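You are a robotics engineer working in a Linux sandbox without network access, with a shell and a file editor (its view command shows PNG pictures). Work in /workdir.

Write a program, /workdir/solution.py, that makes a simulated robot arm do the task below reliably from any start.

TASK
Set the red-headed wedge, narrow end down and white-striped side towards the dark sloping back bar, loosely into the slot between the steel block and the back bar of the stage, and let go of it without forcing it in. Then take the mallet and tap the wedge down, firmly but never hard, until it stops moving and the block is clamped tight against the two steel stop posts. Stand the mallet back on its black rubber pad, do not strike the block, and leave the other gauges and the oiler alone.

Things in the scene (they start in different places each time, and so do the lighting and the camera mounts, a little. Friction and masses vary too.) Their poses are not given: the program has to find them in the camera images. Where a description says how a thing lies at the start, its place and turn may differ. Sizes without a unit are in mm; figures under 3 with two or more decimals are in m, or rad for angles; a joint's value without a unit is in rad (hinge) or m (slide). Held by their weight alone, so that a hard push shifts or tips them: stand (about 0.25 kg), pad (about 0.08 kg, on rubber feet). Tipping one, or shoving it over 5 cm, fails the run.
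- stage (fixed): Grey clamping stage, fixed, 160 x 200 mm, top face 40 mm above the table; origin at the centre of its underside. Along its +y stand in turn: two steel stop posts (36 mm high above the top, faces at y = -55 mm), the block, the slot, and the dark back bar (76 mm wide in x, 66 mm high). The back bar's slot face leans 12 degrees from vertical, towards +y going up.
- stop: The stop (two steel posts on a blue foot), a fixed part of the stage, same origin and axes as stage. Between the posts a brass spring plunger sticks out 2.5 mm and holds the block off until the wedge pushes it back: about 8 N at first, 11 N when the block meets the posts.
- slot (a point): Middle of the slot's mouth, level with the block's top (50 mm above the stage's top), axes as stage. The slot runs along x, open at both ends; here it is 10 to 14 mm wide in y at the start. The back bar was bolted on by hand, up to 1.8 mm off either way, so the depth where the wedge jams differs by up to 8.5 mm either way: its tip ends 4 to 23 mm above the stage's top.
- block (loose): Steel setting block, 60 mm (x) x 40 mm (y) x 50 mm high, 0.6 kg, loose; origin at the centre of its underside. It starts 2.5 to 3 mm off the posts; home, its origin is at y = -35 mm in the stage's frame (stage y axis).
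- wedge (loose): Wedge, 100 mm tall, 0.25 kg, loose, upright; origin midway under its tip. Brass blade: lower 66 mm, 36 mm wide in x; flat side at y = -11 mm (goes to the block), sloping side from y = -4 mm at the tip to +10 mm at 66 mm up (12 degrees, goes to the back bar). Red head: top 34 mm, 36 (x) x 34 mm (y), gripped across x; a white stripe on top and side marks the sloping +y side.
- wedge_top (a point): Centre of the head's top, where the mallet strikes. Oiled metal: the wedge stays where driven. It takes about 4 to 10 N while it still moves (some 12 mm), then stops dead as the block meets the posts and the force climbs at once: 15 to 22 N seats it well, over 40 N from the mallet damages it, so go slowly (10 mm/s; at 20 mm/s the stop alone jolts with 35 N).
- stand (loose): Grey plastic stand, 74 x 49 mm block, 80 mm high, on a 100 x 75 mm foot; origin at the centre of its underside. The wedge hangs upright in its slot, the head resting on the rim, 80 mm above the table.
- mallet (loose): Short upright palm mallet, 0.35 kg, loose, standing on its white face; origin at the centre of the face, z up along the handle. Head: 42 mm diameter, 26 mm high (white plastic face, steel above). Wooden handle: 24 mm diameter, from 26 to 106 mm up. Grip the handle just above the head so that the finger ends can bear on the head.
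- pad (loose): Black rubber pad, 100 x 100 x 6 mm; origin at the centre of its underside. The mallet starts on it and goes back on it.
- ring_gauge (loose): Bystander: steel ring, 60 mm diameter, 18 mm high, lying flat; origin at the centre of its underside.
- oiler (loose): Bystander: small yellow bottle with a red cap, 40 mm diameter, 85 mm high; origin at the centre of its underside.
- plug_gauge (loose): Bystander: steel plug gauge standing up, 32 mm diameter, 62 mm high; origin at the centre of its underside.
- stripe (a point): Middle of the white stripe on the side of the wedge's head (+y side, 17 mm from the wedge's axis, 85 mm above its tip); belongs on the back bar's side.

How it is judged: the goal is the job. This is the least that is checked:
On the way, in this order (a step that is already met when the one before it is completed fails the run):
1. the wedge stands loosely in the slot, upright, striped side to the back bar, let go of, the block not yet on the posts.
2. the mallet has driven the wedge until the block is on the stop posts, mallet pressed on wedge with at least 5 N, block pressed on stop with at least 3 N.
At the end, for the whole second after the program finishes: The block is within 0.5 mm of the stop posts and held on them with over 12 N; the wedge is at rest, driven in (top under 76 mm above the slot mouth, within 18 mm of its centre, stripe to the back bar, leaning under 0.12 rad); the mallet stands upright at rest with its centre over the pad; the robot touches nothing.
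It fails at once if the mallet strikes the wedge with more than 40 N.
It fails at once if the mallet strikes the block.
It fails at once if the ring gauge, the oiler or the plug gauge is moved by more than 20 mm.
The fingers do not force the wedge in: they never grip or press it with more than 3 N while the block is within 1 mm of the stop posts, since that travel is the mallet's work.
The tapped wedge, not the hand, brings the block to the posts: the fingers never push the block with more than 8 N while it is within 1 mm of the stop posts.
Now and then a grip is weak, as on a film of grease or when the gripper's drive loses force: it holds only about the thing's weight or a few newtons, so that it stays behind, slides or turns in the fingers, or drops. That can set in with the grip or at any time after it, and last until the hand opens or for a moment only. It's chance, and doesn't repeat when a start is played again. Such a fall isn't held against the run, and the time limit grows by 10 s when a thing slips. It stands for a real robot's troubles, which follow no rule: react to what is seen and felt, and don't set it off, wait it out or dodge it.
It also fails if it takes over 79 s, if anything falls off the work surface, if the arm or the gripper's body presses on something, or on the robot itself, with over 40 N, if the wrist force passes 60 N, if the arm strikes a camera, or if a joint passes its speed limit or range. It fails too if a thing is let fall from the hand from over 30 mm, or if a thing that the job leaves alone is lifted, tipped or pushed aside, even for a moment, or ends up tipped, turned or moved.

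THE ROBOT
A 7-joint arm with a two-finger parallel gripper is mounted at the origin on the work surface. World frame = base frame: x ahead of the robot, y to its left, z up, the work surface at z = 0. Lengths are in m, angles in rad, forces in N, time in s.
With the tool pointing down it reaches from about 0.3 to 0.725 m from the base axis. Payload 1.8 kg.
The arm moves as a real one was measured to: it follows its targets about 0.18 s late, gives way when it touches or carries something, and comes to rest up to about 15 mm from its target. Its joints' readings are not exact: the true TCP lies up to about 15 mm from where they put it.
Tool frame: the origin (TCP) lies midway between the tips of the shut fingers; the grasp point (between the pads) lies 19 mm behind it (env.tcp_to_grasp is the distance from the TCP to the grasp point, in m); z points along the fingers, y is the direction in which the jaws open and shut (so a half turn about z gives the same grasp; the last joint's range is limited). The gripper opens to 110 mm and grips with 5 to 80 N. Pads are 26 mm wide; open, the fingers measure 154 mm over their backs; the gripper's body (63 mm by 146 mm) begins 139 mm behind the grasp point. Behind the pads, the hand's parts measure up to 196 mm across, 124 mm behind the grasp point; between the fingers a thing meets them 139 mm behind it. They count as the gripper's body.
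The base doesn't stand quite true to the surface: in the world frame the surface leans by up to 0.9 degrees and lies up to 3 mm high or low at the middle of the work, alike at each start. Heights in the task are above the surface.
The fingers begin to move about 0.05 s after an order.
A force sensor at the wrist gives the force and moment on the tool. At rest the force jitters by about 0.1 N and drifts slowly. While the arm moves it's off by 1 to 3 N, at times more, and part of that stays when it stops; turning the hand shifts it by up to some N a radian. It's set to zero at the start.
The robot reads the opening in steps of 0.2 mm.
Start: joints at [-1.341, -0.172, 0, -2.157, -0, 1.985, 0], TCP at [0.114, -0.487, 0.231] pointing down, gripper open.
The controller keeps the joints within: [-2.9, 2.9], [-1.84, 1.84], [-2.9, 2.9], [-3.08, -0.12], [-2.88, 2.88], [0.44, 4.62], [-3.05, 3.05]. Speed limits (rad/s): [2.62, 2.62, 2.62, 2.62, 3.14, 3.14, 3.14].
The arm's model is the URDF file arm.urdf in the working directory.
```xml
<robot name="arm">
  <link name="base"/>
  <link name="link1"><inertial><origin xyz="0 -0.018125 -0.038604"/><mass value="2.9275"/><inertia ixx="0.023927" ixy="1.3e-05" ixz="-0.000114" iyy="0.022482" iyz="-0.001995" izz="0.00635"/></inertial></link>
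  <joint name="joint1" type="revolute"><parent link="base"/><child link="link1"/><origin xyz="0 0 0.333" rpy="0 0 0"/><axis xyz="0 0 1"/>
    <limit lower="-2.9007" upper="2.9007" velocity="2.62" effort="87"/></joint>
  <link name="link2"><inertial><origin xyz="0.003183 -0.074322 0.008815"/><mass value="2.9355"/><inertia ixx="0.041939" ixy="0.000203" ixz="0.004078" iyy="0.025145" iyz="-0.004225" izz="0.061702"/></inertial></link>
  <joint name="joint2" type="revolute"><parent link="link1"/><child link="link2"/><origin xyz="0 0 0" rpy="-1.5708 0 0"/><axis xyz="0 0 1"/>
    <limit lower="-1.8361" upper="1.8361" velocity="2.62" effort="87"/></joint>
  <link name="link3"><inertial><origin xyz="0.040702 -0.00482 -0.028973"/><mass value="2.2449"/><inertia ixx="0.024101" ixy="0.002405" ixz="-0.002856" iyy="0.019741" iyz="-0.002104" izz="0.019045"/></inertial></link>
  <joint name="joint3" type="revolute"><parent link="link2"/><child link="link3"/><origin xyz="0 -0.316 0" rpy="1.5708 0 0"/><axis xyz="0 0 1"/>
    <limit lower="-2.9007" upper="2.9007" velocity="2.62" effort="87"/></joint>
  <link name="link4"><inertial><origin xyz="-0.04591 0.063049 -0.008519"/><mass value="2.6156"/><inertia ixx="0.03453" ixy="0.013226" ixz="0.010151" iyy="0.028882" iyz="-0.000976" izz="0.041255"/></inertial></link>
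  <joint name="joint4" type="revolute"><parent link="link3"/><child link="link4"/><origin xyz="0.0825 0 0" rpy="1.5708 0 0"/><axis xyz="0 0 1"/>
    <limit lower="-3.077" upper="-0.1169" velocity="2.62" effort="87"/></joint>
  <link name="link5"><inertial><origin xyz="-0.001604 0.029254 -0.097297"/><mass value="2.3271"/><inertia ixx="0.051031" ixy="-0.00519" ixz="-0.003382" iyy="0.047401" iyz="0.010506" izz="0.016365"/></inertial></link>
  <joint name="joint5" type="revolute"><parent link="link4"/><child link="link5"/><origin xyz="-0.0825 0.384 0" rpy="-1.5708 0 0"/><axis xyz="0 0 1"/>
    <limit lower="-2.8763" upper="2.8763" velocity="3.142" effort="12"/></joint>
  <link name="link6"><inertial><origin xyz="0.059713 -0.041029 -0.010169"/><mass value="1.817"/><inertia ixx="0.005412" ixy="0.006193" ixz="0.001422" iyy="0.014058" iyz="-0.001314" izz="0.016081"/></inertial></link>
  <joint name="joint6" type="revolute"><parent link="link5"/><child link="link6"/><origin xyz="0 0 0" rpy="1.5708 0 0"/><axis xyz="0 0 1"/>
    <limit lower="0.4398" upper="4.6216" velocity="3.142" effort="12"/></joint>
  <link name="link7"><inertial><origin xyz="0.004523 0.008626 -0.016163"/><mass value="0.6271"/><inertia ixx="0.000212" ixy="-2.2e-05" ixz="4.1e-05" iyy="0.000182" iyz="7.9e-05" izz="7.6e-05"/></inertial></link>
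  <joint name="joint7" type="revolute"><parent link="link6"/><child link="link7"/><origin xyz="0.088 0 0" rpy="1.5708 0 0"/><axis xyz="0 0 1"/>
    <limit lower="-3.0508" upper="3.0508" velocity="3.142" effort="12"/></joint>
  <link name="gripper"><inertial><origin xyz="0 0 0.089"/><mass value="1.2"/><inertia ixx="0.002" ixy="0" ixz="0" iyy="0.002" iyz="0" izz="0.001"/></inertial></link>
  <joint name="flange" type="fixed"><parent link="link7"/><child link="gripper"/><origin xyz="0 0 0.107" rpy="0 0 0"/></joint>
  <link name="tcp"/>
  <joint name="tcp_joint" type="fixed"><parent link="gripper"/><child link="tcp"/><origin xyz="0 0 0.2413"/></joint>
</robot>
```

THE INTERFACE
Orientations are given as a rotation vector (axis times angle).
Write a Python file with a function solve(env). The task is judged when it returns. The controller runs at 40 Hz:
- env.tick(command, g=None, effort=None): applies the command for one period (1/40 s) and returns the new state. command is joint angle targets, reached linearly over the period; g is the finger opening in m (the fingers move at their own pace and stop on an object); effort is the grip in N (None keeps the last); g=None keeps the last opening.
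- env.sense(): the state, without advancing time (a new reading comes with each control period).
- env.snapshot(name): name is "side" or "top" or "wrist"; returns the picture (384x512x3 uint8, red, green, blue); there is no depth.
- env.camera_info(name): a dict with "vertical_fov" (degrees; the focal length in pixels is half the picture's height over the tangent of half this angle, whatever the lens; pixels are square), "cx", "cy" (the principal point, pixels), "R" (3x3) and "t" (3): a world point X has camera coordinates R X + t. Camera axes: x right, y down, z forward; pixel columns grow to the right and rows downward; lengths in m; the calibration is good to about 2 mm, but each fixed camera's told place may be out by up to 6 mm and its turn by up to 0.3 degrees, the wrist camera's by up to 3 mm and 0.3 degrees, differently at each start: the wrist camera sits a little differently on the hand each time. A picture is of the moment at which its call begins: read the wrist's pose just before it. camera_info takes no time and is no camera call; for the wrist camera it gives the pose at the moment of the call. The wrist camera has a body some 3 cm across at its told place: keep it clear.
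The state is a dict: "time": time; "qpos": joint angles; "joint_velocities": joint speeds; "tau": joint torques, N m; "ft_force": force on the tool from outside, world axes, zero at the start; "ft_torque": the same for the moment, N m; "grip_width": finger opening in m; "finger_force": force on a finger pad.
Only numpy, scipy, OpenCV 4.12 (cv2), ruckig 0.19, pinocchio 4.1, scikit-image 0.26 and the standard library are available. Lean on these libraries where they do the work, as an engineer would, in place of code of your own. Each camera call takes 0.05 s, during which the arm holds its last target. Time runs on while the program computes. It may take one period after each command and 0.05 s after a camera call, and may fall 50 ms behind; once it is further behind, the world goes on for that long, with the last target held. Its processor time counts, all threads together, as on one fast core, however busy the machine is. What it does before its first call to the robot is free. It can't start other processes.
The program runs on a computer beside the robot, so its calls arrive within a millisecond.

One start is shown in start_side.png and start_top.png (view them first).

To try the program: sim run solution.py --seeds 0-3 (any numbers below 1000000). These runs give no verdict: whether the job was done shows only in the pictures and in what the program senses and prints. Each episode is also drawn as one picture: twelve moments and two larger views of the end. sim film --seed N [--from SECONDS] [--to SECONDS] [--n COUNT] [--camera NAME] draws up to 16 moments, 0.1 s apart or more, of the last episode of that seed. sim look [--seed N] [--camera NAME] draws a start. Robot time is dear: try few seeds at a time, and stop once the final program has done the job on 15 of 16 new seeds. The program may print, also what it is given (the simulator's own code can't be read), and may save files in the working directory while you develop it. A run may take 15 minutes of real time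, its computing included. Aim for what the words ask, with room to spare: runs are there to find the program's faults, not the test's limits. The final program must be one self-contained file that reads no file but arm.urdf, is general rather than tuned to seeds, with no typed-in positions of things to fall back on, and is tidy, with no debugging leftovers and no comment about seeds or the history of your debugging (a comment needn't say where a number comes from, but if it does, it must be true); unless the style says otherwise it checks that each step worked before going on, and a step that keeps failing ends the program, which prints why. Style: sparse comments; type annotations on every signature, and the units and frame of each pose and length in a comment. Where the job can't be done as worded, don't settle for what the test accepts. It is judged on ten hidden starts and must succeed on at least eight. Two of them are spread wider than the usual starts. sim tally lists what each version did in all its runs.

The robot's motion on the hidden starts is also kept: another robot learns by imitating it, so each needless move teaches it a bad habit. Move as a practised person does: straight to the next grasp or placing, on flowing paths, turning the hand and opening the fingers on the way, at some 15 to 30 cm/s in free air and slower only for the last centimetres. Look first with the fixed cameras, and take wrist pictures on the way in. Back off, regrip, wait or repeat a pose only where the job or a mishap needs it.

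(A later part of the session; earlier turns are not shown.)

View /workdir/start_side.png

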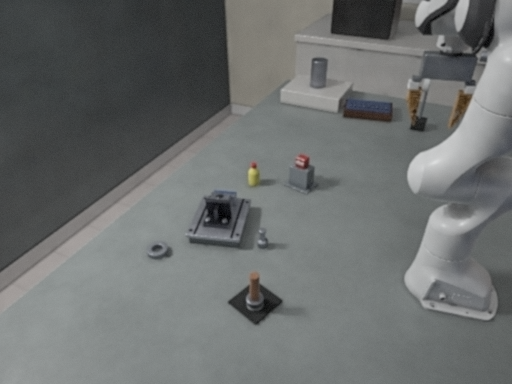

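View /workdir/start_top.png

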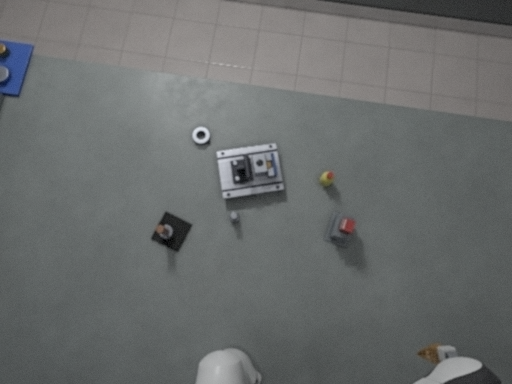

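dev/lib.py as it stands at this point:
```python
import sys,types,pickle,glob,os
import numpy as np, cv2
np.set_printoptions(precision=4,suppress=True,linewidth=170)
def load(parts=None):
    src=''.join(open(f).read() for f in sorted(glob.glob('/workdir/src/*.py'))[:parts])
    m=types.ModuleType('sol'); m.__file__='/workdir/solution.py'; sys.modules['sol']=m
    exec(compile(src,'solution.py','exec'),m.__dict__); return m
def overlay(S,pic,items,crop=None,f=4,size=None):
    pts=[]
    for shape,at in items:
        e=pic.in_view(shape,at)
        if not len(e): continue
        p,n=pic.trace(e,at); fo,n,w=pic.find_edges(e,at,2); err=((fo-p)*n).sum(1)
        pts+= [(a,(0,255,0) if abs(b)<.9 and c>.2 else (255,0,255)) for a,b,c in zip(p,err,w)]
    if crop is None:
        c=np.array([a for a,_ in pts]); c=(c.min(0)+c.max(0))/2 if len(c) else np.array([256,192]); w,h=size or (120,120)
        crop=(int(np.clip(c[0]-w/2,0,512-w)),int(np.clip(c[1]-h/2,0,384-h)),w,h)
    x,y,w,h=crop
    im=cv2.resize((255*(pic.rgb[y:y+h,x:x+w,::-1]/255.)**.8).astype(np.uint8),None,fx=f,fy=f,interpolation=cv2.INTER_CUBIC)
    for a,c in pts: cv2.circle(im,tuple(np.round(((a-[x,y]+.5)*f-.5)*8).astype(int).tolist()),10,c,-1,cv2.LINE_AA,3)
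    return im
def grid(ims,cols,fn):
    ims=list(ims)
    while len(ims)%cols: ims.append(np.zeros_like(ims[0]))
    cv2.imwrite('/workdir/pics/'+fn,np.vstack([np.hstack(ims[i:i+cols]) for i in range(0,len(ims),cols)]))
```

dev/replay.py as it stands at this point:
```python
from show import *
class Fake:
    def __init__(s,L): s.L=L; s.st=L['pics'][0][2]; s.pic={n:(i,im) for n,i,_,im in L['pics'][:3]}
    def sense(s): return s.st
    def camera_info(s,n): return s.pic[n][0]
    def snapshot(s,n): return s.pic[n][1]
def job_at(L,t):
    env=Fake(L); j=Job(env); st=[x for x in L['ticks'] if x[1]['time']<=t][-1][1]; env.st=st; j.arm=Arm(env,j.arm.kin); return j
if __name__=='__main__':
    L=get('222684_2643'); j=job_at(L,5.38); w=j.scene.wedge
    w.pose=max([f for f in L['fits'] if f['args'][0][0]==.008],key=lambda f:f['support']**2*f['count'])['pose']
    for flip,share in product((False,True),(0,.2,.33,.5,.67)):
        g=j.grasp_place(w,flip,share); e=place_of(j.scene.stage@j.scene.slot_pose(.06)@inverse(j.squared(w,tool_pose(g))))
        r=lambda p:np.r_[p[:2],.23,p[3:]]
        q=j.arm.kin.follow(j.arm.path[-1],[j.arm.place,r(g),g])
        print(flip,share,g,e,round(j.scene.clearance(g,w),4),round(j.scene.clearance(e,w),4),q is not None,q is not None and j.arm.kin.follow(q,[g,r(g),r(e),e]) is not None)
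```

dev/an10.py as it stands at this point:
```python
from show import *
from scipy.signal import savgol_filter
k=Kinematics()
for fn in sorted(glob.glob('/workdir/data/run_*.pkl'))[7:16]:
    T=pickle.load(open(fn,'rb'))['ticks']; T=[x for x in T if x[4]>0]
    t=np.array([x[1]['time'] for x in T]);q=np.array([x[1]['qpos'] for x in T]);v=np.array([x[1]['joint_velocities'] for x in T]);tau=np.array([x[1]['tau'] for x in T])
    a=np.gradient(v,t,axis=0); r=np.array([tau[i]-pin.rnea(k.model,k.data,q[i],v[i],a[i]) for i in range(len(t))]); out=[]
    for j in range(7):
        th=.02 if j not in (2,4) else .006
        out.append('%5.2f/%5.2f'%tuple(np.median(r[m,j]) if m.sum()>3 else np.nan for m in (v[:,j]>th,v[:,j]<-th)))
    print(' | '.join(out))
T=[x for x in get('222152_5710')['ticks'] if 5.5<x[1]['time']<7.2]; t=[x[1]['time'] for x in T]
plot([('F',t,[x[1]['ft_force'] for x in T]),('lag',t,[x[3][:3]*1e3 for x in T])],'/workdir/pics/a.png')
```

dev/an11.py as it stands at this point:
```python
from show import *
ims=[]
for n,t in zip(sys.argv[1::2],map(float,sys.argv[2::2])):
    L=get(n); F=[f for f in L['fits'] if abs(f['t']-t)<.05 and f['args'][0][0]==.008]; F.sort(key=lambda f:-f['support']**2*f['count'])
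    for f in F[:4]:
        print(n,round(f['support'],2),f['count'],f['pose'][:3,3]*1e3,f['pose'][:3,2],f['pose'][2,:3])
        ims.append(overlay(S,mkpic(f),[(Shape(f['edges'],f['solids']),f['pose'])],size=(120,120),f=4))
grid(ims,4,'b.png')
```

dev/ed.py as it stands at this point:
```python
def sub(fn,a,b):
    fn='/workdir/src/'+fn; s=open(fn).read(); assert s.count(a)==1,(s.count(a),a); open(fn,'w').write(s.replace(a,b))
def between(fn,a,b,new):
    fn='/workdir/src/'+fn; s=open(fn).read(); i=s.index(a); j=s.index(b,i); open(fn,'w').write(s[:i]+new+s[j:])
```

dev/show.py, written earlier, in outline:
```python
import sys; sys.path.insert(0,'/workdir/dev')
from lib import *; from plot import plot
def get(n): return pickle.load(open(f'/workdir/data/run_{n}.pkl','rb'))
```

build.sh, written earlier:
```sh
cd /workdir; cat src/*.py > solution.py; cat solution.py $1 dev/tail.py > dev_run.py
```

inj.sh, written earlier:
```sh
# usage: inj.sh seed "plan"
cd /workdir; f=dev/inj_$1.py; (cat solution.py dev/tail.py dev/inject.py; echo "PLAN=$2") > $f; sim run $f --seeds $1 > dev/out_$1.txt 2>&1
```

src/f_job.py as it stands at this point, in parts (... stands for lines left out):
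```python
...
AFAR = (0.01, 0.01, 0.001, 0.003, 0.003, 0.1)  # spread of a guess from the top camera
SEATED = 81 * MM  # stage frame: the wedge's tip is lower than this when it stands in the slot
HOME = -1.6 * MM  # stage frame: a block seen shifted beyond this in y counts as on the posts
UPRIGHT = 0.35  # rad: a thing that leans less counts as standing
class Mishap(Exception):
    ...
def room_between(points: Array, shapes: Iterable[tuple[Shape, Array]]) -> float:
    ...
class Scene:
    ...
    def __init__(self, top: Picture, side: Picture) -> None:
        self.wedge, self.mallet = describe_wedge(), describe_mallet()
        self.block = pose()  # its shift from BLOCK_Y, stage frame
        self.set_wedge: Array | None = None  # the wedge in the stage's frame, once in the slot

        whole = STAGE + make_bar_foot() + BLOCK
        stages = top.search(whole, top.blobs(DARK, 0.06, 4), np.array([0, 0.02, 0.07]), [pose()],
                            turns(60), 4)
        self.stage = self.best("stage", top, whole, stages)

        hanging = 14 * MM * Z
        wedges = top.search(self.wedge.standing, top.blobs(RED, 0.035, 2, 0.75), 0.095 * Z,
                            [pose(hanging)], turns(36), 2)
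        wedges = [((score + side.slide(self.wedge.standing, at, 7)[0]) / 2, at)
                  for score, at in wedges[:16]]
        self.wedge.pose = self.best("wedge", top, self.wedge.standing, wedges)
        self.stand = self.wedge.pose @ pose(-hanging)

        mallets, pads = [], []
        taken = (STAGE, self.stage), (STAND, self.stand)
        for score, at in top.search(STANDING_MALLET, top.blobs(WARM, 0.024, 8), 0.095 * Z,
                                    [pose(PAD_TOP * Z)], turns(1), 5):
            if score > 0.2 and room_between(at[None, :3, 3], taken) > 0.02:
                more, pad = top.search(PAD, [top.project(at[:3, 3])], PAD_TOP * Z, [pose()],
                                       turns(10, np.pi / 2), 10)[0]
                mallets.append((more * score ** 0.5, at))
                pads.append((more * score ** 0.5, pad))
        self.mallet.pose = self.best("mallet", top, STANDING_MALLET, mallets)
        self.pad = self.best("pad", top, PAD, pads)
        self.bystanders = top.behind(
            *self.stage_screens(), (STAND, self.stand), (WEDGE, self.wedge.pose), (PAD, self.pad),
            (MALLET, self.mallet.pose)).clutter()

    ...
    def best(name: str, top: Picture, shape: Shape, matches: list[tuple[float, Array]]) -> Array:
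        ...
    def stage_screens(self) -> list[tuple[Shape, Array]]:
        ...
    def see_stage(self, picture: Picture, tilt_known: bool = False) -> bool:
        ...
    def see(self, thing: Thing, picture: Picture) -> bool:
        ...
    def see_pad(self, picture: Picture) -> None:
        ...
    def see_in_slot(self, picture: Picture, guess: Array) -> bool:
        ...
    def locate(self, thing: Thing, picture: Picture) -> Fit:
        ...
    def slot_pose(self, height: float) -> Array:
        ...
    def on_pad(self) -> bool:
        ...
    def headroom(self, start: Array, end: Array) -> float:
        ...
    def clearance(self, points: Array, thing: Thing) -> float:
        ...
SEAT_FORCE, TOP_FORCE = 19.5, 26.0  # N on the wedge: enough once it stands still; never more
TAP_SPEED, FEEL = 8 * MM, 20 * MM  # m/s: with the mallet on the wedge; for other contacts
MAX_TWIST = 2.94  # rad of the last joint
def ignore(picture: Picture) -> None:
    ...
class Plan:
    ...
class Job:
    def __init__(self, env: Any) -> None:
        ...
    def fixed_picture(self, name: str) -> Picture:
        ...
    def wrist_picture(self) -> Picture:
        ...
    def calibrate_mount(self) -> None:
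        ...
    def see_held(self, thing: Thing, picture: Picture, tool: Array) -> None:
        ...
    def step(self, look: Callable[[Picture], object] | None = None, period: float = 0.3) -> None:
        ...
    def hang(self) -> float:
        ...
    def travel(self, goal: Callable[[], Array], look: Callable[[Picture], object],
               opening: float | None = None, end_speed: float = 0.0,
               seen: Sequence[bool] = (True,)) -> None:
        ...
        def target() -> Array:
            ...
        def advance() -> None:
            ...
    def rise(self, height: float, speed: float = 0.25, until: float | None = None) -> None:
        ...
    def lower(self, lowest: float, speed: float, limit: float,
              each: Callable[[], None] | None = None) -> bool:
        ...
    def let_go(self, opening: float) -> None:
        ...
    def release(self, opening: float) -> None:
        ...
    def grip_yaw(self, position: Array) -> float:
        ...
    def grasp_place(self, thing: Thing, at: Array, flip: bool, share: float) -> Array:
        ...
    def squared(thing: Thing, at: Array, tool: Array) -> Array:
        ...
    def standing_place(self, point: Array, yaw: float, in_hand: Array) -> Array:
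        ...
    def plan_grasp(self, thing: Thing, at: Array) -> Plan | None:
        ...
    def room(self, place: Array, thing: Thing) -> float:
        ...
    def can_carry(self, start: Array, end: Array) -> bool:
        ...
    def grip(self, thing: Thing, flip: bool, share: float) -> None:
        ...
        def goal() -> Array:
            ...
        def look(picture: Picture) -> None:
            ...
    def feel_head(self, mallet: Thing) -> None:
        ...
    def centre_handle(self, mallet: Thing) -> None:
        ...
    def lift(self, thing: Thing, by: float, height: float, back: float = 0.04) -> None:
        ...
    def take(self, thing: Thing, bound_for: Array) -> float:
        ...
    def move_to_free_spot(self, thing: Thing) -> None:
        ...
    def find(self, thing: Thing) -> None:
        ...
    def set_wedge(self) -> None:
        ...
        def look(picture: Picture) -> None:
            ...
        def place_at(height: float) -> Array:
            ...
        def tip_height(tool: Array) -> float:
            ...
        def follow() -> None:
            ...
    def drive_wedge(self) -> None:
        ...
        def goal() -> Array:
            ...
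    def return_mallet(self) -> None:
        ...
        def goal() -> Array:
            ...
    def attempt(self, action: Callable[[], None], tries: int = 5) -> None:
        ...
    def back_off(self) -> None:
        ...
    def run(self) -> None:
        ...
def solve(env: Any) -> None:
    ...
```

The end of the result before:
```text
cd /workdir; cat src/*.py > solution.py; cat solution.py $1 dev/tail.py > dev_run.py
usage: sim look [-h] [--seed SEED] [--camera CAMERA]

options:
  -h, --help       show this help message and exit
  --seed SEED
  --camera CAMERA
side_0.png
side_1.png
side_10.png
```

```bash
cd /workdir && sim look --seed 200 --camera top; ls -t pics | head -3; time sim look --seed 200 --camera side; python -c "
import sys; sys.path.insert(0,'dev')
from lib import *
import glob
print(cv2.imread('looks/top_0.png').shape)"
```

```text
picture: /workdir/pics/look_123.png
look_123.png
part_3_15.png
b.png
picture: /workdir/pics/look_124.png
(384, 512, 3)

real	0m0.378s
user	0m0.013s
sys	0m0.013s
```

```bash
cd /workdir && for s in $(seq 200 379); do for c in top side; do p=$(sim look --seed $s --camera $c | awk '{print $2}'); mv $p looks/${c}_$s.png; done; done; cd dev; cat > an10.py <<'E'
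from replay import *
import sol
L=get('223281_12013'); ti,si=L['pics'][0][1],L['pics'][1][1]
rows={}; cur={}
_b=Scene.best
def best(name,top,shape,matches):
    s,at=max(matches,key=lambda m:m[0]) if matches else (0,pose())
    other=[m[0] for m in matches if np.linalg.norm(m[1][:3,3]-at[:3,3])>.03]
    turn=[m[0] for m in matches if np.linalg.norm(m[1][:3,3]-at[:3,3])<=.03 and abs(wrap(yaw_of(m[1])-yaw_of(at)))>.6]
    cur[name]=(round(s,2),round(max(other,default=0),2),round(max(turn,default=0),2)); return _b(name,top,shape,matches)
Scene.best=staticmethod(best)
ims=[]
for s in list(range(24))+list(range(200,380)):
    ld=lambda c:np.ascontiguousarray(cv2.imread(f'/workdir/looks/{c}_{s}.png')[...,::-1])
    top=Picture(ld('top'),ti,told_pose(ti)); cur.clear()
    try: sc=Scene(top,Picture(ld('side'),si,told_pose(si)))
    except Mishap as m: print(s,m,cur); continue
    rows[s]=dict(cur); rows[s]['p']=(sc.stage,sc.wedge.pose,sc.mallet.pose,sc.pad)
for n in ('stage','wedge','mallet'):
    print(n,'lowest',sorted((r[n][0],s) for s,r in rows.items())[:5])
    print('  place margin',sorted((round(r[n][0]-r[n][1],2),s) for s,r in rows.items())[:6])
    print('  turn margin',sorted((round(r[n][0]-r[n][2],2),s) for s,r in rows.items())[:8])
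print('wedge yaw',np.sort([yaw_of(r['p'][1]) for r in rows.values()]).round(2)[[0,1,2,3,-4,-3,-2,-1]])
print('stage yaw',np.sort([yaw_of(r['p'][0]) for r in rows.values()]).round(2)[[0,1,2,3,-4,-3,-2,-1]])
print('mallet-pad',np.sort([np.hypot(*(r['p'][2]-r['p'][3])[:2,3]) for r in rows.values()])[-4:])
for i in range(3): print(np.percentile([np.r_[r['p'][i][:2,3],np.hypot(*r['p'][i][:2,3])] for r in rows.values()],[0,100],axis=0).round(2))
E
python an10.py
```

```text
stage lowest [(0.59, 228), (0.59, 235), (0.59, 358), (0.62, 322), (0.63, 13)]
  place margin [(0.26, 358), (0.28, 228), (0.29, 322), (0.3, 306), (0.31, 235), (0.31, 303)]
  turn margin [(0.31, 216), (0.32, 13), (0.32, 233), (0.32, 293), (0.33, 318), (0.33, 362), (0.34, 280), (0.34, 295)]
wedge lowest [(0.3, 379), (0.33, 256), (0.34, 224), (0.34, 298), (0.34, 300)]
  place margin [(0.3, 379), (0.33, 256), (0.34, 224), (0.34, 298), (0.34, 300), (0.34, 355)]
  turn margin [(0.0, 12), (0.0, 311), (0.0, 320), (0.0, 367), (0.01, 208), (0.01, 233), (0.01, 362), (0.01, 371)]
mallet lowest [(0.64, 20), (0.65, 333), (0.66, 217), (0.66, 296), (0.66, 358)]
  place margin [(0.34, 231), (0.34, 363), (0.35, 254), (0.36, 296), (0.39, 213), (0.41, 333)]
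  turn margin [(0.64, 20), (0.65, 333), (0.66, 217), (0.66, 296), (0.66, 358), (0.67, 354), (0.67, 369), (0.68, 231)]
wedge yaw [-2.85 -1.05 -0.43 -0.34  1.68  1.7   1.73  1.9 ]
stage yaw [-0.29 -0.29 -0.29 -0.29  0.5   0.53  0.54  0.54]
mallet-pad [0.0237 0.0247 0.0252 0.0263]
[[ 0.46 -0.14  0.46]
 [ 0.74  0.16  0.74]]
[[ 0.3  -0.42  0.39]
 [ 0.65  0.44  0.77]]
[[ 0.28 -0.44  0.4 ]
 [ 0.69  0.44  0.76]]
```

```bash
cd /workdir/dev && cat >> an10.py <<'E'
pickle.dump(rows,open('/workdir/data/rows.pkl','wb'))
order=sorted(rows,key=lambda s:rows[s]['wedge'][0]-rows[s]['wedge'][2])[:20]+[s for s in rows if not -.4<yaw_of(rows[s]['p'][1])<1.72]
ims=[]
for s in order[:28]:
    at=rows[s]['p'][1]; two=[]
    for c,i in (('top',ti),('side',si)):
        im=cv2.imread(f'/workdir/looks/{c}_{s}.png'); p=Picture(im,i,told_pose(i)); u=p.project(apply(at,.09*Z)); x,y=u.round().astype(int)
        v=cv2.resize(cv2.copyMakeBorder(im,30,30,30,30,0)[y+8:y+52,x+8:x+52],None,fx=3,fy=3,interpolation=cv2.INTER_CUBIC)
        if c=='top':
            d=p.project(apply(at,(0,.04,.1)))-u; cv2.circle(v,tuple((66+3*d).astype(int)),3,(0,255,0),-1)
        two.append(v)
    v=np.hstack(two); cv2.putText(v,'%d %s %.1f'%(s,rows[s]['wedge'][::2],yaw_of(at)),(2,12),0,.45,(0,255,255)); ims.append(v)
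grid(ims,6,'b.png')
E
python an10.py >/dev/null
```

View /workdir/pics/b.png

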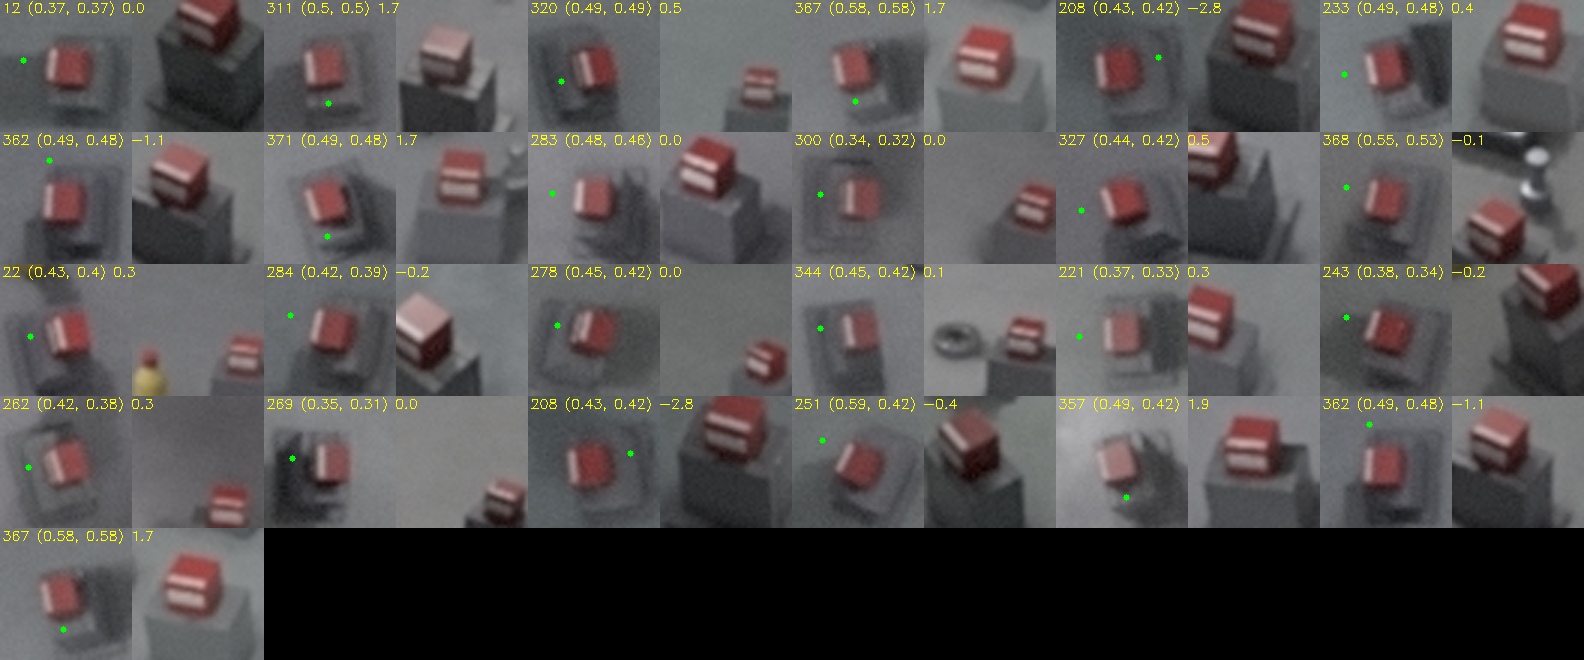

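```bash
cd /workdir/dev && cat > an11.py <<'E'
from replay import *
L=get('223281_12013'); ti,si=L['pics'][0][1],L['pics'][1][1]
w=describe_wedge(); res=[]; rng=np.random.default_rng(0)
for s in list(range(24))+list(range(200,380)):
    ld=lambda c:np.ascontiguousarray(cv2.imread(f'/workdir/looks/{c}_{s}.png')[...,::-1])
    top=Picture(ld('top'),ti,told_pose(ti)); side=Picture(ld('side'),si,told_pose(si))
    ws=top.search(w.standing, top.blobs(RED, 0.035, 2, 0.75), 0.095 * Z,[pose(.014*Z)], turns(36), 2)[:16]
    u=side.project(apply(ws[0][1],.088*Z)); x,y=u.astype(int)
    r=cv2.GaussianBlur(side.channels[...,RED],(0,0),4); m=np.zeros_like(r); m[max(y-30,0):y+30,max(x-30,0):x+30]=1
    yy,xx=np.unravel_index((r*m).argmax(),r.shape); side.centre=side.centre+np.array([xx,yy])-u+rng.uniform(-3,3,2)
    ok=np.array([abs(wrap(yaw_of(at)-.12))<.75 for _,at in ws]); a=np.array([sc for sc,_ in ws]); b=np.array([side.slide(w.standing,at,7)[0] for _,at in ws])
    mg=lambda v:(v[ok].max(initial=0)-v[~ok].max(initial=0))
    res.append((s,mg(a),mg(b),mg((a+b)/2),((a+b)/2).max(),a.max()))
res=np.array(res)
for k in (1,2,3,4,5): print(k,[(int(r[0]),round(float(r[k]),2)) for r in res[np.argsort(res[:,k])[:10]]],np.median(res[:,k]).round(2))
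E
python an11.py
```

```text
1 [(357, 0.06), (318, 0.07), (205, 0.08), (13, 0.09), (268, 0.09), (257, 0.09), (364, 0.09), (340, 0.1), (207, 0.1), (304, 0.1)] 0.15
2 [(256, -0.11), (15, -0.11), (373, -0.1), (299, -0.1), (359, -0.1), (8, -0.08), (330, -0.07), (230, -0.07), (305, -0.06), (201, -0.06)] 0.16
3 [(256, 0.0), (299, 0.03), (15, 0.04), (373, 0.04), (330, 0.05), (372, 0.05), (359, 0.05), (305, 0.05), (323, 0.06), (379, 0.06)] 0.15
4 [(230, 0.5), (372, 0.52), (253, 0.52), (330, 0.53), (379, 0.54), (200, 0.54), (301, 0.55), (269, 0.55), (226, 0.55), (256, 0.56)] 0.7
5 [(357, 0.52), (379, 0.58), (318, 0.58), (212, 0.6), (221, 0.6), (301, 0.6), (13, 0.61), (275, 0.62), (261, 0.63), (256, 0.64)] 0.73
```

```bash
cd /workdir/dev && python - <<'E'
from ed import *
sub('f_job.py','''        wedges = [((score + side.slide(self.wedge.standing, at, 7)[0]) / 2, at)''','''        wedges = [(0.8 * score + 0.2 * side.slide(self.wedge.standing, at, 7)[0], at)''')
E
cd .. && sh dev/build.sh && cd dev && python an10.py | head -12; cd ..; (sh dev/inj.sh 15 "[(1,1.6,14,'open')]" &  sh dev/inj.sh 20 "[(2,7.9,14,'open')]" & wait); cat dev/out_15.txt dev/out_20.txt
```

```text
stage lowest [(0.59, 228), (0.59, 235), (0.59, 358), (0.62, 322), (0.63, 13)]
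  place margin [(0.26, 358), (0.28, 228), (0.29, 322), (0.3, 306), (0.31, 235), (0.31, 303)]
  turn margin [(0.31, 216), (0.32, 13), (0.32, 233), (0.32, 293), (0.33, 318), (0.33, 362), (0.34, 280), (0.34, 295)]
wedge lowest [(0.47, 379), (0.48, 357), (0.5, 221), (0.5, 301), (0.51, 256)]
  place margin [(0.47, 379), (0.48, 357), (0.5, 221), (0.5, 301), (0.51, 256), (0.52, 318)]
  turn margin [(0.01, 357), (0.07, 340), (0.07, 371), (0.08, 12), (0.08, 207), (0.08, 284), (0.08, 318), (0.08, 320)]
mallet lowest [(0.64, 20), (0.65, 333), (0.66, 217), (0.66, 296), (0.66, 358)]
  place margin [(0.34, 231), (0.34, 363), (0.35, 254), (0.36, 296), (0.39, 213), (0.41, 333)]
  turn margin [(0.64, 20), (0.65, 333), (0.66, 217), (0.66, 296), (0.66, 358), (0.67, 354), (0.67, 369), (0.68, 231)]
wedge yaw [-0.34 -0.34 -0.34 -0.32  0.53  0.53  0.53  0.61]
stage yaw [-0.29 -0.29 -0.29 -0.29  0.5   0.53  0.54  0.54]
mallet-pad [0.0237 0.0247 0.0252 0.0263]
seed 15: ran (54.18 s, 1.9 s of it while the program computed)
  peaks (forces smoothed over 0.04 s; joint_speed as a share of its limit): {'wrist_N': 17.66, 'joint_speed': 0.48}
  printed:
    INJECT 4.45
    5.0 s: the wedge slipped out of the fingers; trying again
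    in slot 5.33 False 0.09 [ 0.   -0.85 62.  ] [-0.5865  1.4075 75.2217] [ 0.0004 -0.0032  0.0016] block [-0.6414  1.0471]
    in slot 7.09 False 0.0 [-0.639   0.1972 62.    ] [-0.639   0.1972 62.    ] [ 0. -0.  0.] block [-0.6414  1.0471]
    lower 14.10 True went 6.4 base 0.1 in hand [-0.1978 -0.0655 74.7624] [ 0.0064 -0.0005 -1.    ]
    lower 23.57 True went 20.9 base -2.2 in hand [-73.3142   1.0106 -24.8148] [ 0.9834 -0.0066  0.1811]
    in slot 24.75 False 0.0 [-0.639   0.1972 62.    ] [-0.0816 -0.3185  0.0009] [-0.0053  0.0014 -0.    ] block [-0.6414  1.0471]
    lower 29.06 False went 11.5 base 0.6 in hand [-73.3142   1.0106 -24.8148] [ 0.9834 -0.0066  0.1811]
    lower 35.43 True went 22.7 base -2.0 in hand [-33.0225   0.0988  68.4226] [ 0.3822  0.0003 -0.9241]
    in slot 35.83 True 0.84 [-1.3369  0.1091 72.9349] [-6.0933 -1.322  72.5245] [ 0.0005 -0.0039  0.0027] block [-0.4698 -0.8014]
    lower 39.93 True went 3.6 base 0.5 in hand [-33.0225   0.0988  68.4226] [ 0.3822  0.0003 -0.9241]
      moved in hand 40.96 [ 1.2653  0.     26.2205] [ 1.2767  0.0092 30.2205] [-0.002 -0.    -1.   ]
    lower 44.78 True went 9.6 base -3.0 in hand [ 1.2767  0.0092 30.2205] [-0.002  0.    -1.   ]
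    driven 47.81 True block [-0.7085 -2.7788] tip [-6.0933 -1.322  59.7377] peak 21.1
    lower 51.68 True went 9.3 base -3.2 in hand [ 1.2767  0.0092 30.2205] [-0.002  0.    -1.   ]
    Done: the block is clamped and the mallet is back on its pad.
    weak [(4.53, 0)]
    log 224580_10776
seed 15 drawn, picture: /workdir/pics/film_44_15.png
1 run
seed 20: stopped at 66.45 s: the program stopped with an error, or used up its computing time (66.45 s, 2.77 s of it while the program computed)
  peaks (forces smoothed over 0.04 s; joint_speed as a share of its limit): {'wrist_N': 17.3, 'joint_speed': 0.56}
  printed:
    Traceback (most recent call last):
      File "/workdir/dev/inj_20.py", line 1540, in solve
        def solve(env): _plain(_Slip(env, PLAN))
                        ~~~~~~^^^^^^^^^^^^^^^^^^
      File "/workdir/dev/inj_20.py", line 1511, in solve
        _pk.dump(_L, open('/workdir/data/run_%s.pkl' % name, 'wb')); print('log', name)
        ~~~~~~~~^^^^^^^^^^^^^^^^^^^^^^^^^^^^^^^^^^^^^^^^^^^^^^^^^^^
    OSError: [Errno 27] File too large
    lower 8.64 True went 15.1 base -1.9 in hand [-1.0455  0.0936 76.6875] [ 0.0051 -0.0001 -1.    ]
    in slot 9.02 True 0.83 [ 2.1436 -0.5516 75.    ] [ 3.6082 -0.6611 75.62  ] [ 0.0002 -0.0058 -0.0007] block [2.2213 0.2342]
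    lower 12.37 True went 8.4 base 0.2 in hand [-1.0455  0.0936 76.6875] [ 0.0051 -0.0001 -1.    ]
    lower 16.42 True went 4.0 base -3.2 in hand [-0.1773  0.     26.0548] [-0.0004 -0.     -1.    ]
    driven 19.54 True block [ 2.3119 -2.8004] tip [ 3.6082 -0.6611 64.7921] peak 20.8
    INJECT 20.2667
    20.7 s: the mallet slipped out of the fingers; trying again
    lower 27.30 False went 11.5 base 0.2 in hand [-0.1773  0.     26.0548] [-0.0004 -0.     -1.    ]
    lower 31.68 True went 14.8 base -3.4 in hand [-43.1466  -0.0846 -19.8362] [0.9922 0.     0.1249]
    lower 38.42 False went 11.1 base -0.3 in hand [-43.1466  -0.0846 -19.8362] [0.9922 0.     0.1249]
    39.5 s: the mallet slipped out of the fingers; trying again
    46.4 s: the mallet is not where it was expected; trying again
    lower 54.60 False went 11.8 base -0.3 in hand [44.4275 -0.2029 10.9847] [-0.9159 -0.     -0.4014]
      moved in hand 57.95 [44.2854 -0.2425 11.4567] [30.8499 -0.2323 13.6467] [-0.8144 -0.     -0.5803]
    lower 60.12 True went -9.5 base -3.4 in hand [30.8499 -0.2323 13.6467] [-0.8144 -0.     -0.5803]
    61.2 s: the mallet does not stand on its pad; trying again
    Gave up: the arm cannot reach where it has to go.
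    weak [(8.12, 40), (19.57, 60), (20.37, 0)]
seed 20 drawn, picture: /workdir/pics/film_43_20.png
1 run
```

```bash
cd /workdir && ls -laS data | head -4; sim film --seed 20 --from 36 --to 42 --n 12; sim film --seed 20 --from 53 --to 64 --n 16
```

View /workdir/pics/part_4_20.png

View /workdir/pics/part_5_20.png

```text
total 1013820
-rw-r--r-- 1 agent agent 67108864 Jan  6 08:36 run_224585_10773.pkl
-rw-r--r-- 1 agent agent 61385462 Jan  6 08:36 run_224580_10776.pkl
-rw-r--r-- 1 agent agent 46551060 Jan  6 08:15 run_223301_12017.pkl
picture: /workdir/pics/part_4_20.png
picture: /workdir/pics/part_5_20.png
```

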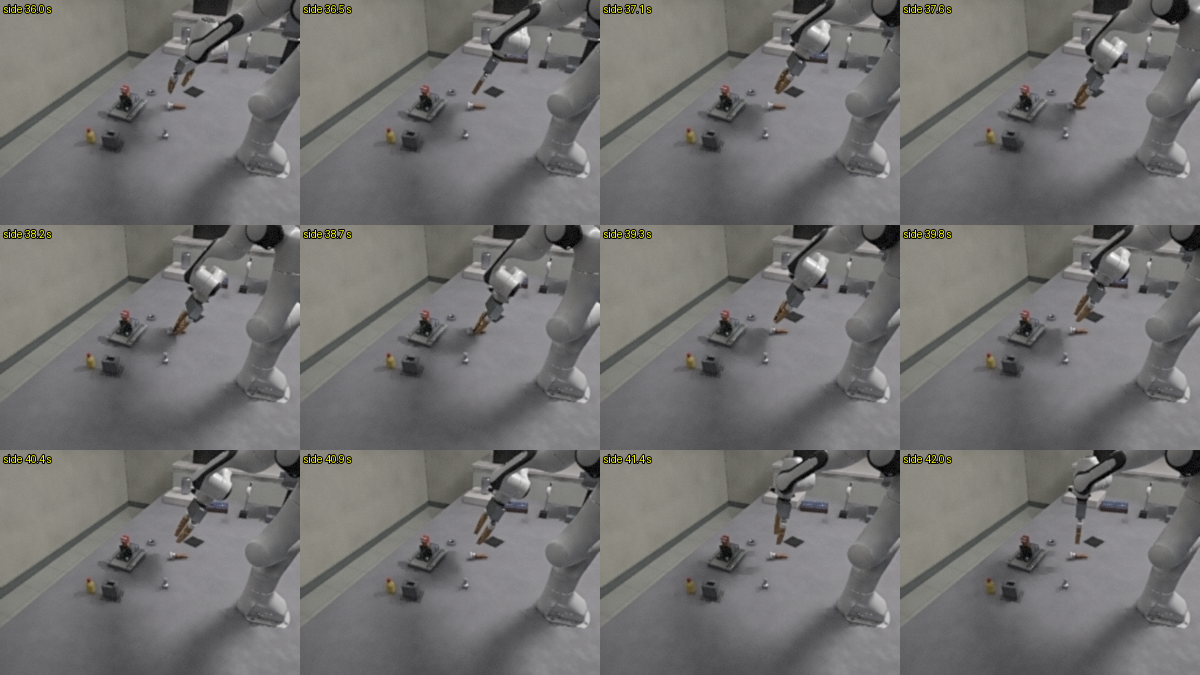

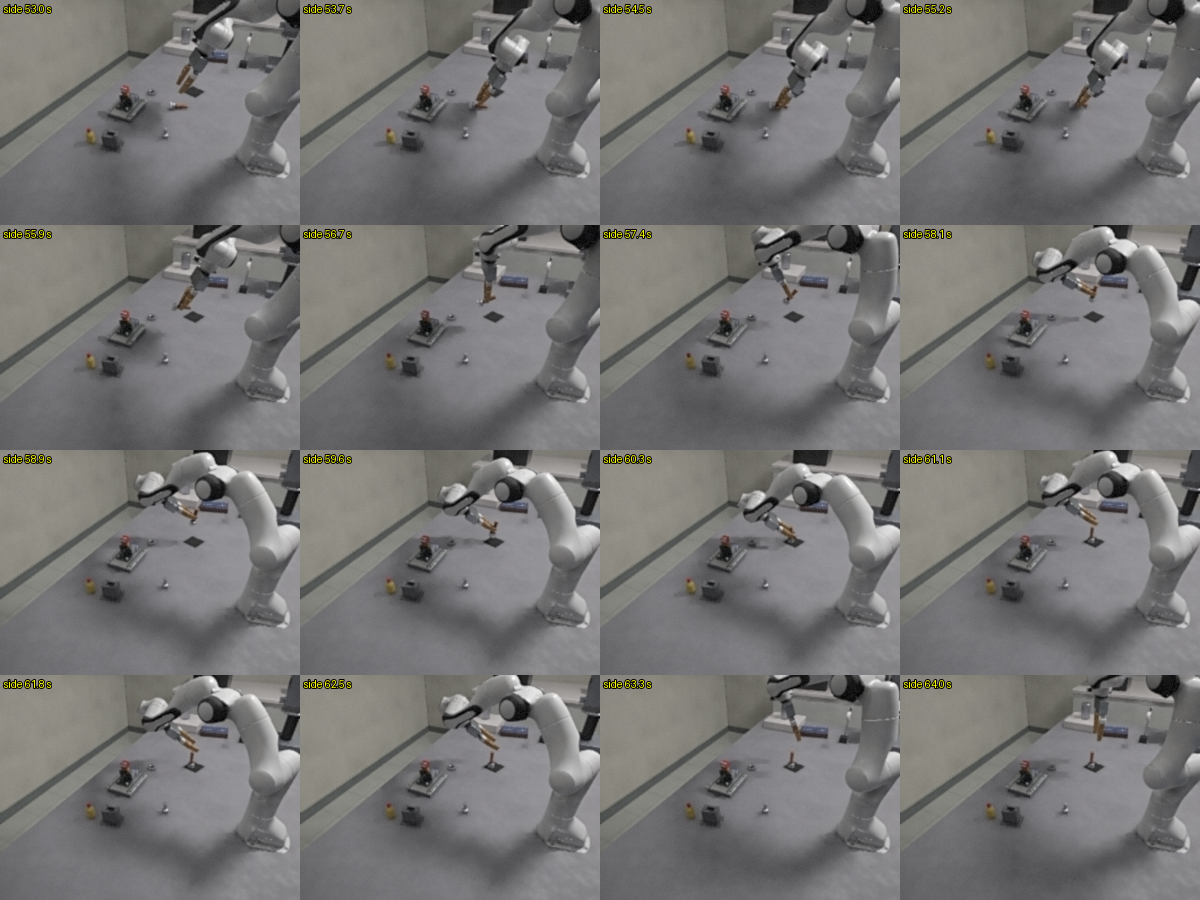

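```bash
cd /workdir/dev && python - <<'E'
from show import *
u=pickle._Unpickler(open('/workdir/data/run_224585_10773.pkl','rb'))
try: u.load()
except Exception as e: print(type(e))
T=[v for v in u.memo.values() if isinstance(v,list) and len(v)>1000][0]
for x in T:
    t=x[1]['time']
    if (t>60 and round(t*40)%8==0) or 38.4<t<39.6 and round(t*40)%2==0: print(round(t,2),np.array(x[1]['qpos']).round(2),x[2].round(3),round(x[1]['grip_width']*1e3,1),round(x[1]['finger_force']),np.round(x[1]['ft_force'],1))
E
```

```text
<class 'EOFError'>
38.44 [-0.55  0.1  -0.02 -2.56  1.12  2.66 -2.07] [ 0.459 -0.204  0.012  0.488  0.497  0.   ] 42.1 0 [-1.  -1.4 -1. ]
38.49 [-0.55  0.1  -0.02 -2.56  1.12  2.66 -2.07] [ 0.459 -0.204  0.012  0.488  0.497  0.   ] 39.0 0 [-0.8 -1.4 -0.4]
38.54 [-0.55  0.1  -0.02 -2.56  1.12  2.66 -2.07] [ 0.459 -0.204  0.012  0.488  0.497  0.   ] 25.1 0 [-1.1 -1.3 -0.8]
38.59 [-0.55  0.1  -0.02 -2.56  1.12  2.66 -2.07] [ 0.459 -0.204  0.012  0.488  0.497  0.   ] 18.3 60 [-0.5 -1.5 -0.9]
38.64 [-0.55  0.1  -0.02 -2.56  1.12  2.66 -2.07] [ 0.459 -0.204  0.012  0.488  0.497  0.   ] 18.1 60 [-0.3 -1.5 -0.8]
38.69 [-0.55  0.1  -0.02 -2.56  1.12  2.66 -2.07] [ 0.459 -0.204  0.012  0.488  0.497  0.   ] 18.1 60 [-0.4 -1.7 -0.9]
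38.79 [-0.55  0.1  -0.02 -2.56  1.12  2.66 -2.07] [ 0.459 -0.204  0.013  0.488  0.497  0.   ] 18.1 60 [-0.7 -1.5 -0.8]
38.84 [-0.55  0.1  -0.02 -2.56  1.12  2.66 -2.07] [ 0.459 -0.204  0.014  0.488  0.497  0.   ] 18.1 60 [-1.8 -0.9 -2.9]
38.89 [-0.55  0.09 -0.02 -2.56  1.12  2.66 -2.07] [ 0.459 -0.204  0.017  0.488  0.497  0.   ] 18.1 60 [-1.3 -1.4 -4.3]
38.94 [-0.55  0.09 -0.02 -2.56  1.12  2.66 -2.07] [ 0.459 -0.204  0.022  0.488  0.497  0.   ] 18.3 60 [-0.3 -2.1 -4.6]
38.99 [-0.55  0.08 -0.02 -2.56  1.1   2.66 -2.05] [ 0.459 -0.204  0.029  0.488  0.497  0.   ] 18.3 60 [-1.1 -1.6 -5.4]
39.04 [-0.55  0.07 -0.02 -2.56  1.09  2.65 -2.03] [ 0.459 -0.204  0.037  0.488  0.497  0.   ] 18.3 60 [-1.3 -1.6 -4.9]
39.09 [-0.55  0.05 -0.02 -2.57  1.06  2.64 -2.01] [ 0.459 -0.204  0.047  0.488  0.497  0.   ] 17.7 60 [-1.2 -1.5 -4.9]
39.14 [-0.55  0.02 -0.02 -2.57  1.03  2.63 -1.98] [ 0.459 -0.204  0.058  0.488  0.497  0.   ] 8.5 0 [-1.3 -1.1 -2.6]
39.24 [-0.57 -0.04 -0.02 -2.58  0.95  2.6  -1.9 ] [ 0.459 -0.204  0.082  0.488  0.497  0.   ] 1.1 0 [-0.3 -2.4  0.5]
39.29 [-0.57 -0.08 -0.02 -2.58  0.91  2.58 -1.86] [ 0.459 -0.204  0.092  0.488  0.497  0.   ] 10.2 0 [-1.7 -1.8  1.3]
39.34 [-0.58 -0.11 -0.02 -2.59  0.88  2.56 -1.83] [ 0.459 -0.204  0.1    0.488  0.497  0.   ] 27.0 0 [-1.2 -2.4  1.4]
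39.39 [-0.59 -0.13 -0.02 -2.59  0.85  2.54 -1.8 ] [ 0.459 -0.204  0.104  0.488  0.497  0.   ] 46.7 0 [-0.8 -2.   1.7]
39.44 [-0.59 -0.14 -0.02 -2.59  0.83  2.53 -1.78] [ 0.459 -0.204  0.105  0.488  0.497  0.   ] 61.7 0 [-1.8 -1.3  1.3]
39.49 [-0.59 -0.14 -0.02 -2.59  0.82  2.52 -1.77] [ 0.459 -0.204  0.105  0.488  0.497  0.   ] 67.1 0 [-1.1 -1.5  0.6]
39.54 [-0.59 -0.14 -0.02 -2.59  0.81  2.52 -1.76] [ 0.459 -0.204  0.106  0.488  0.497  0.   ] 68.9 0 [-1.  -1.5 -0.1]
39.59 [-0.59 -0.14 -0.02 -2.59  0.81  2.52 -1.76] [ 0.459 -0.204  0.106  0.488  0.497  0.   ] 69.5 0 [-1.4 -1.9 -1. ]
60.2 [-0.4   0.89 -0.01 -1.29 -0.69  1.49 -0.7 ] [ 0.413 -0.428  0.051  0.482 -0.952  0.   ] 21.4 8 [0.8 0.6 7.1]
60.4 [-0.4   0.89 -0.01 -1.3  -0.68  1.5  -0.7 ] [ 0.413 -0.428  0.061  0.482 -0.952  0.   ] 58.9 0 [-0.2 -1.1 -1.3]
60.6 [-0.4   0.86 -0.01 -1.31 -0.68  1.48 -0.71] [ 0.413 -0.428  0.095  0.482 -0.952  0.   ] 60.0 0 [ 0.2 -2.  -0.5]
60.8 [-0.4   0.79 -0.01 -1.3  -0.68  1.43 -0.75] [ 0.413 -0.428  0.134  0.482 -0.952  0.   ] 60.0 0 [-0.5 -0.5  2.5]
61.0 [-0.4   0.76 -0.01 -1.3  -0.68  1.39 -0.78] [ 0.413 -0.428  0.153  0.482 -0.952  0.   ] 60.0 0 [-0.5 -1.2  1.6]
61.4 [-0.4   0.75 -0.01 -1.29 -0.69  1.38 -0.79] [ 0.413 -0.428  0.154  0.482 -0.952  0.   ] 95.0 0 [ 0.2 -1.   1. ]
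62.4 [-0.4   0.75 -0.01 -1.29 -0.69  1.38 -0.79] [ 0.413 -0.428  0.162  0.482 -0.932  0.   ] 110.1 0 [ 0.9 -1.1 -0.8]
62.6 [-0.41  0.68 -0.01 -1.31 -0.66  1.39 -0.82] [ 0.413 -0.428  0.19   0.482 -0.846  0.   ] 110.1 0 [ 0.4 -1.7 -0.1]
62.8 [-0.45  0.55 -0.01 -1.38 -0.59  1.45 -0.87] [ 0.413 -0.428  0.214  0.482 -0.706  0.   ] 110.1 0 [-0.2 -0.9  2.2]
63.0 [-0.5   0.44 -0.01 -1.47 -0.5   1.55 -0.91] [ 0.413 -0.428  0.218  0.482 -0.56   0.   ] 110.1 0 [-0.1 -1.   1.3]
63.2 [-0.56  0.34 -0.01 -1.57 -0.41  1.66 -0.97] [ 0.413 -0.428  0.218  0.482 -0.415  0.   ] 110.1 0 [ 0.3 -1.1  0.5]
63.4 [-0.63  0.26 -0.01 -1.67 -0.3   1.77 -1.04] [ 0.413 -0.428  0.218  0.482 -0.269  0.   ] 110.1 0 [-0.5 -2.1  0.9]
63.6 [-0.7   0.19 -0.01 -1.75 -0.18  1.87 -1.14] [ 0.413 -0.428  0.218  0.482 -0.126  0.   ] 110.1 0 [-0.5 -1.6  0.1]
63.8 [-0.76  0.14 -0.01 -1.81 -0.06  1.93 -1.23] [ 0.413 -0.428  0.218  0.482 -0.029  0.   ] 110.1 0 [-1.1 -1.6 -0.2]
64.0 [-0.78  0.12 -0.01 -1.84 -0.    1.96 -1.27] [ 0.421 -0.421  0.218  0.458 -0.     0.   ] 110.1 0 [-2.1 -2.4 -0.2]
64.2 [-0.75  0.13 -0.01 -1.83  0.    1.96 -1.16] [ 0.45  -0.403  0.218  0.348  0.     0.   ] 110.1 0 [-1.2 -1.9 -1.4]
64.4 [-0.69  0.17 -0.01 -1.78  0.    1.95 -0.94] [ 0.484 -0.385  0.218  0.171  0.     0.   ] 110.1 0 [-0.5 -2.3 -0. ]
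64.6 [-0.63  0.22 -0.01 -1.71  0.    1.93 -0.7 ] [ 0.518 -0.366  0.218 -0.014  0.     0.   ] 110.1 0 [-1.1 -0.9  0.3]
64.8 [-0.58  0.28 -0.01 -1.63  0.    1.91 -0.46] [ 0.552 -0.348  0.218 -0.199  0.     0.   ] 110.1 0 [-0.  -0.5  0.3]
65.0 [-0.52  0.34 -0.01 -1.54  0.    1.88 -0.22] [ 0.585 -0.33   0.218 -0.384  0.     0.   ] 110.1 0 [-0.9 -1.1 -0. ]
65.2 [-0.48  0.42 -0.01 -1.42  0.    1.84  0.01] [ 0.619 -0.311  0.218 -0.569  0.     0.   ] 110.1 0 [-0.1 -1.5 -1.2]
65.4 [-0.43  0.5  -0.01 -1.29  0.    1.79  0.24] [ 0.653 -0.293  0.218 -0.753  0.     0.   ] 110.1 0 [-0.5  0.3 -1.4]
65.6 [-0.39  0.61 -0.01 -1.11  0.    1.73  0.47] [ 0.687 -0.274  0.218 -0.938  0.     0.   ] 110.1 0 [-0.2 -0.6  0.4]
65.8 [-0.35  0.76 -0.01 -0.91  0.01  1.61  0.7 ] [ 0.721 -0.256  0.218 -1.123  0.     0.   ] 110.1 0 [-0.5 -0.5  8.6]
66.0 [-0.33  0.98 -0.01 -0.76  0.01  1.5   0.81] [ 0.672 -0.239  0.145 -1.129 -0.124 -0.124] 110.1 0 [ -3.3   3.2 -10.3]
66.2 [-0.34  0.94 -0.01 -0.75  0.01  1.51  0.78] [ 0.672 -0.239  0.157 -1.129 -0.124 -0.124] 110.1 0 [ 1.2 -0.5  1. ]
66.4 [-0.34  0.88 -0.01 -0.72  0.01  1.45  0.78] [ 0.672 -0.239  0.165 -1.129 -0.124 -0.124] 110.1 0 [0.  0.5 5.4]
```

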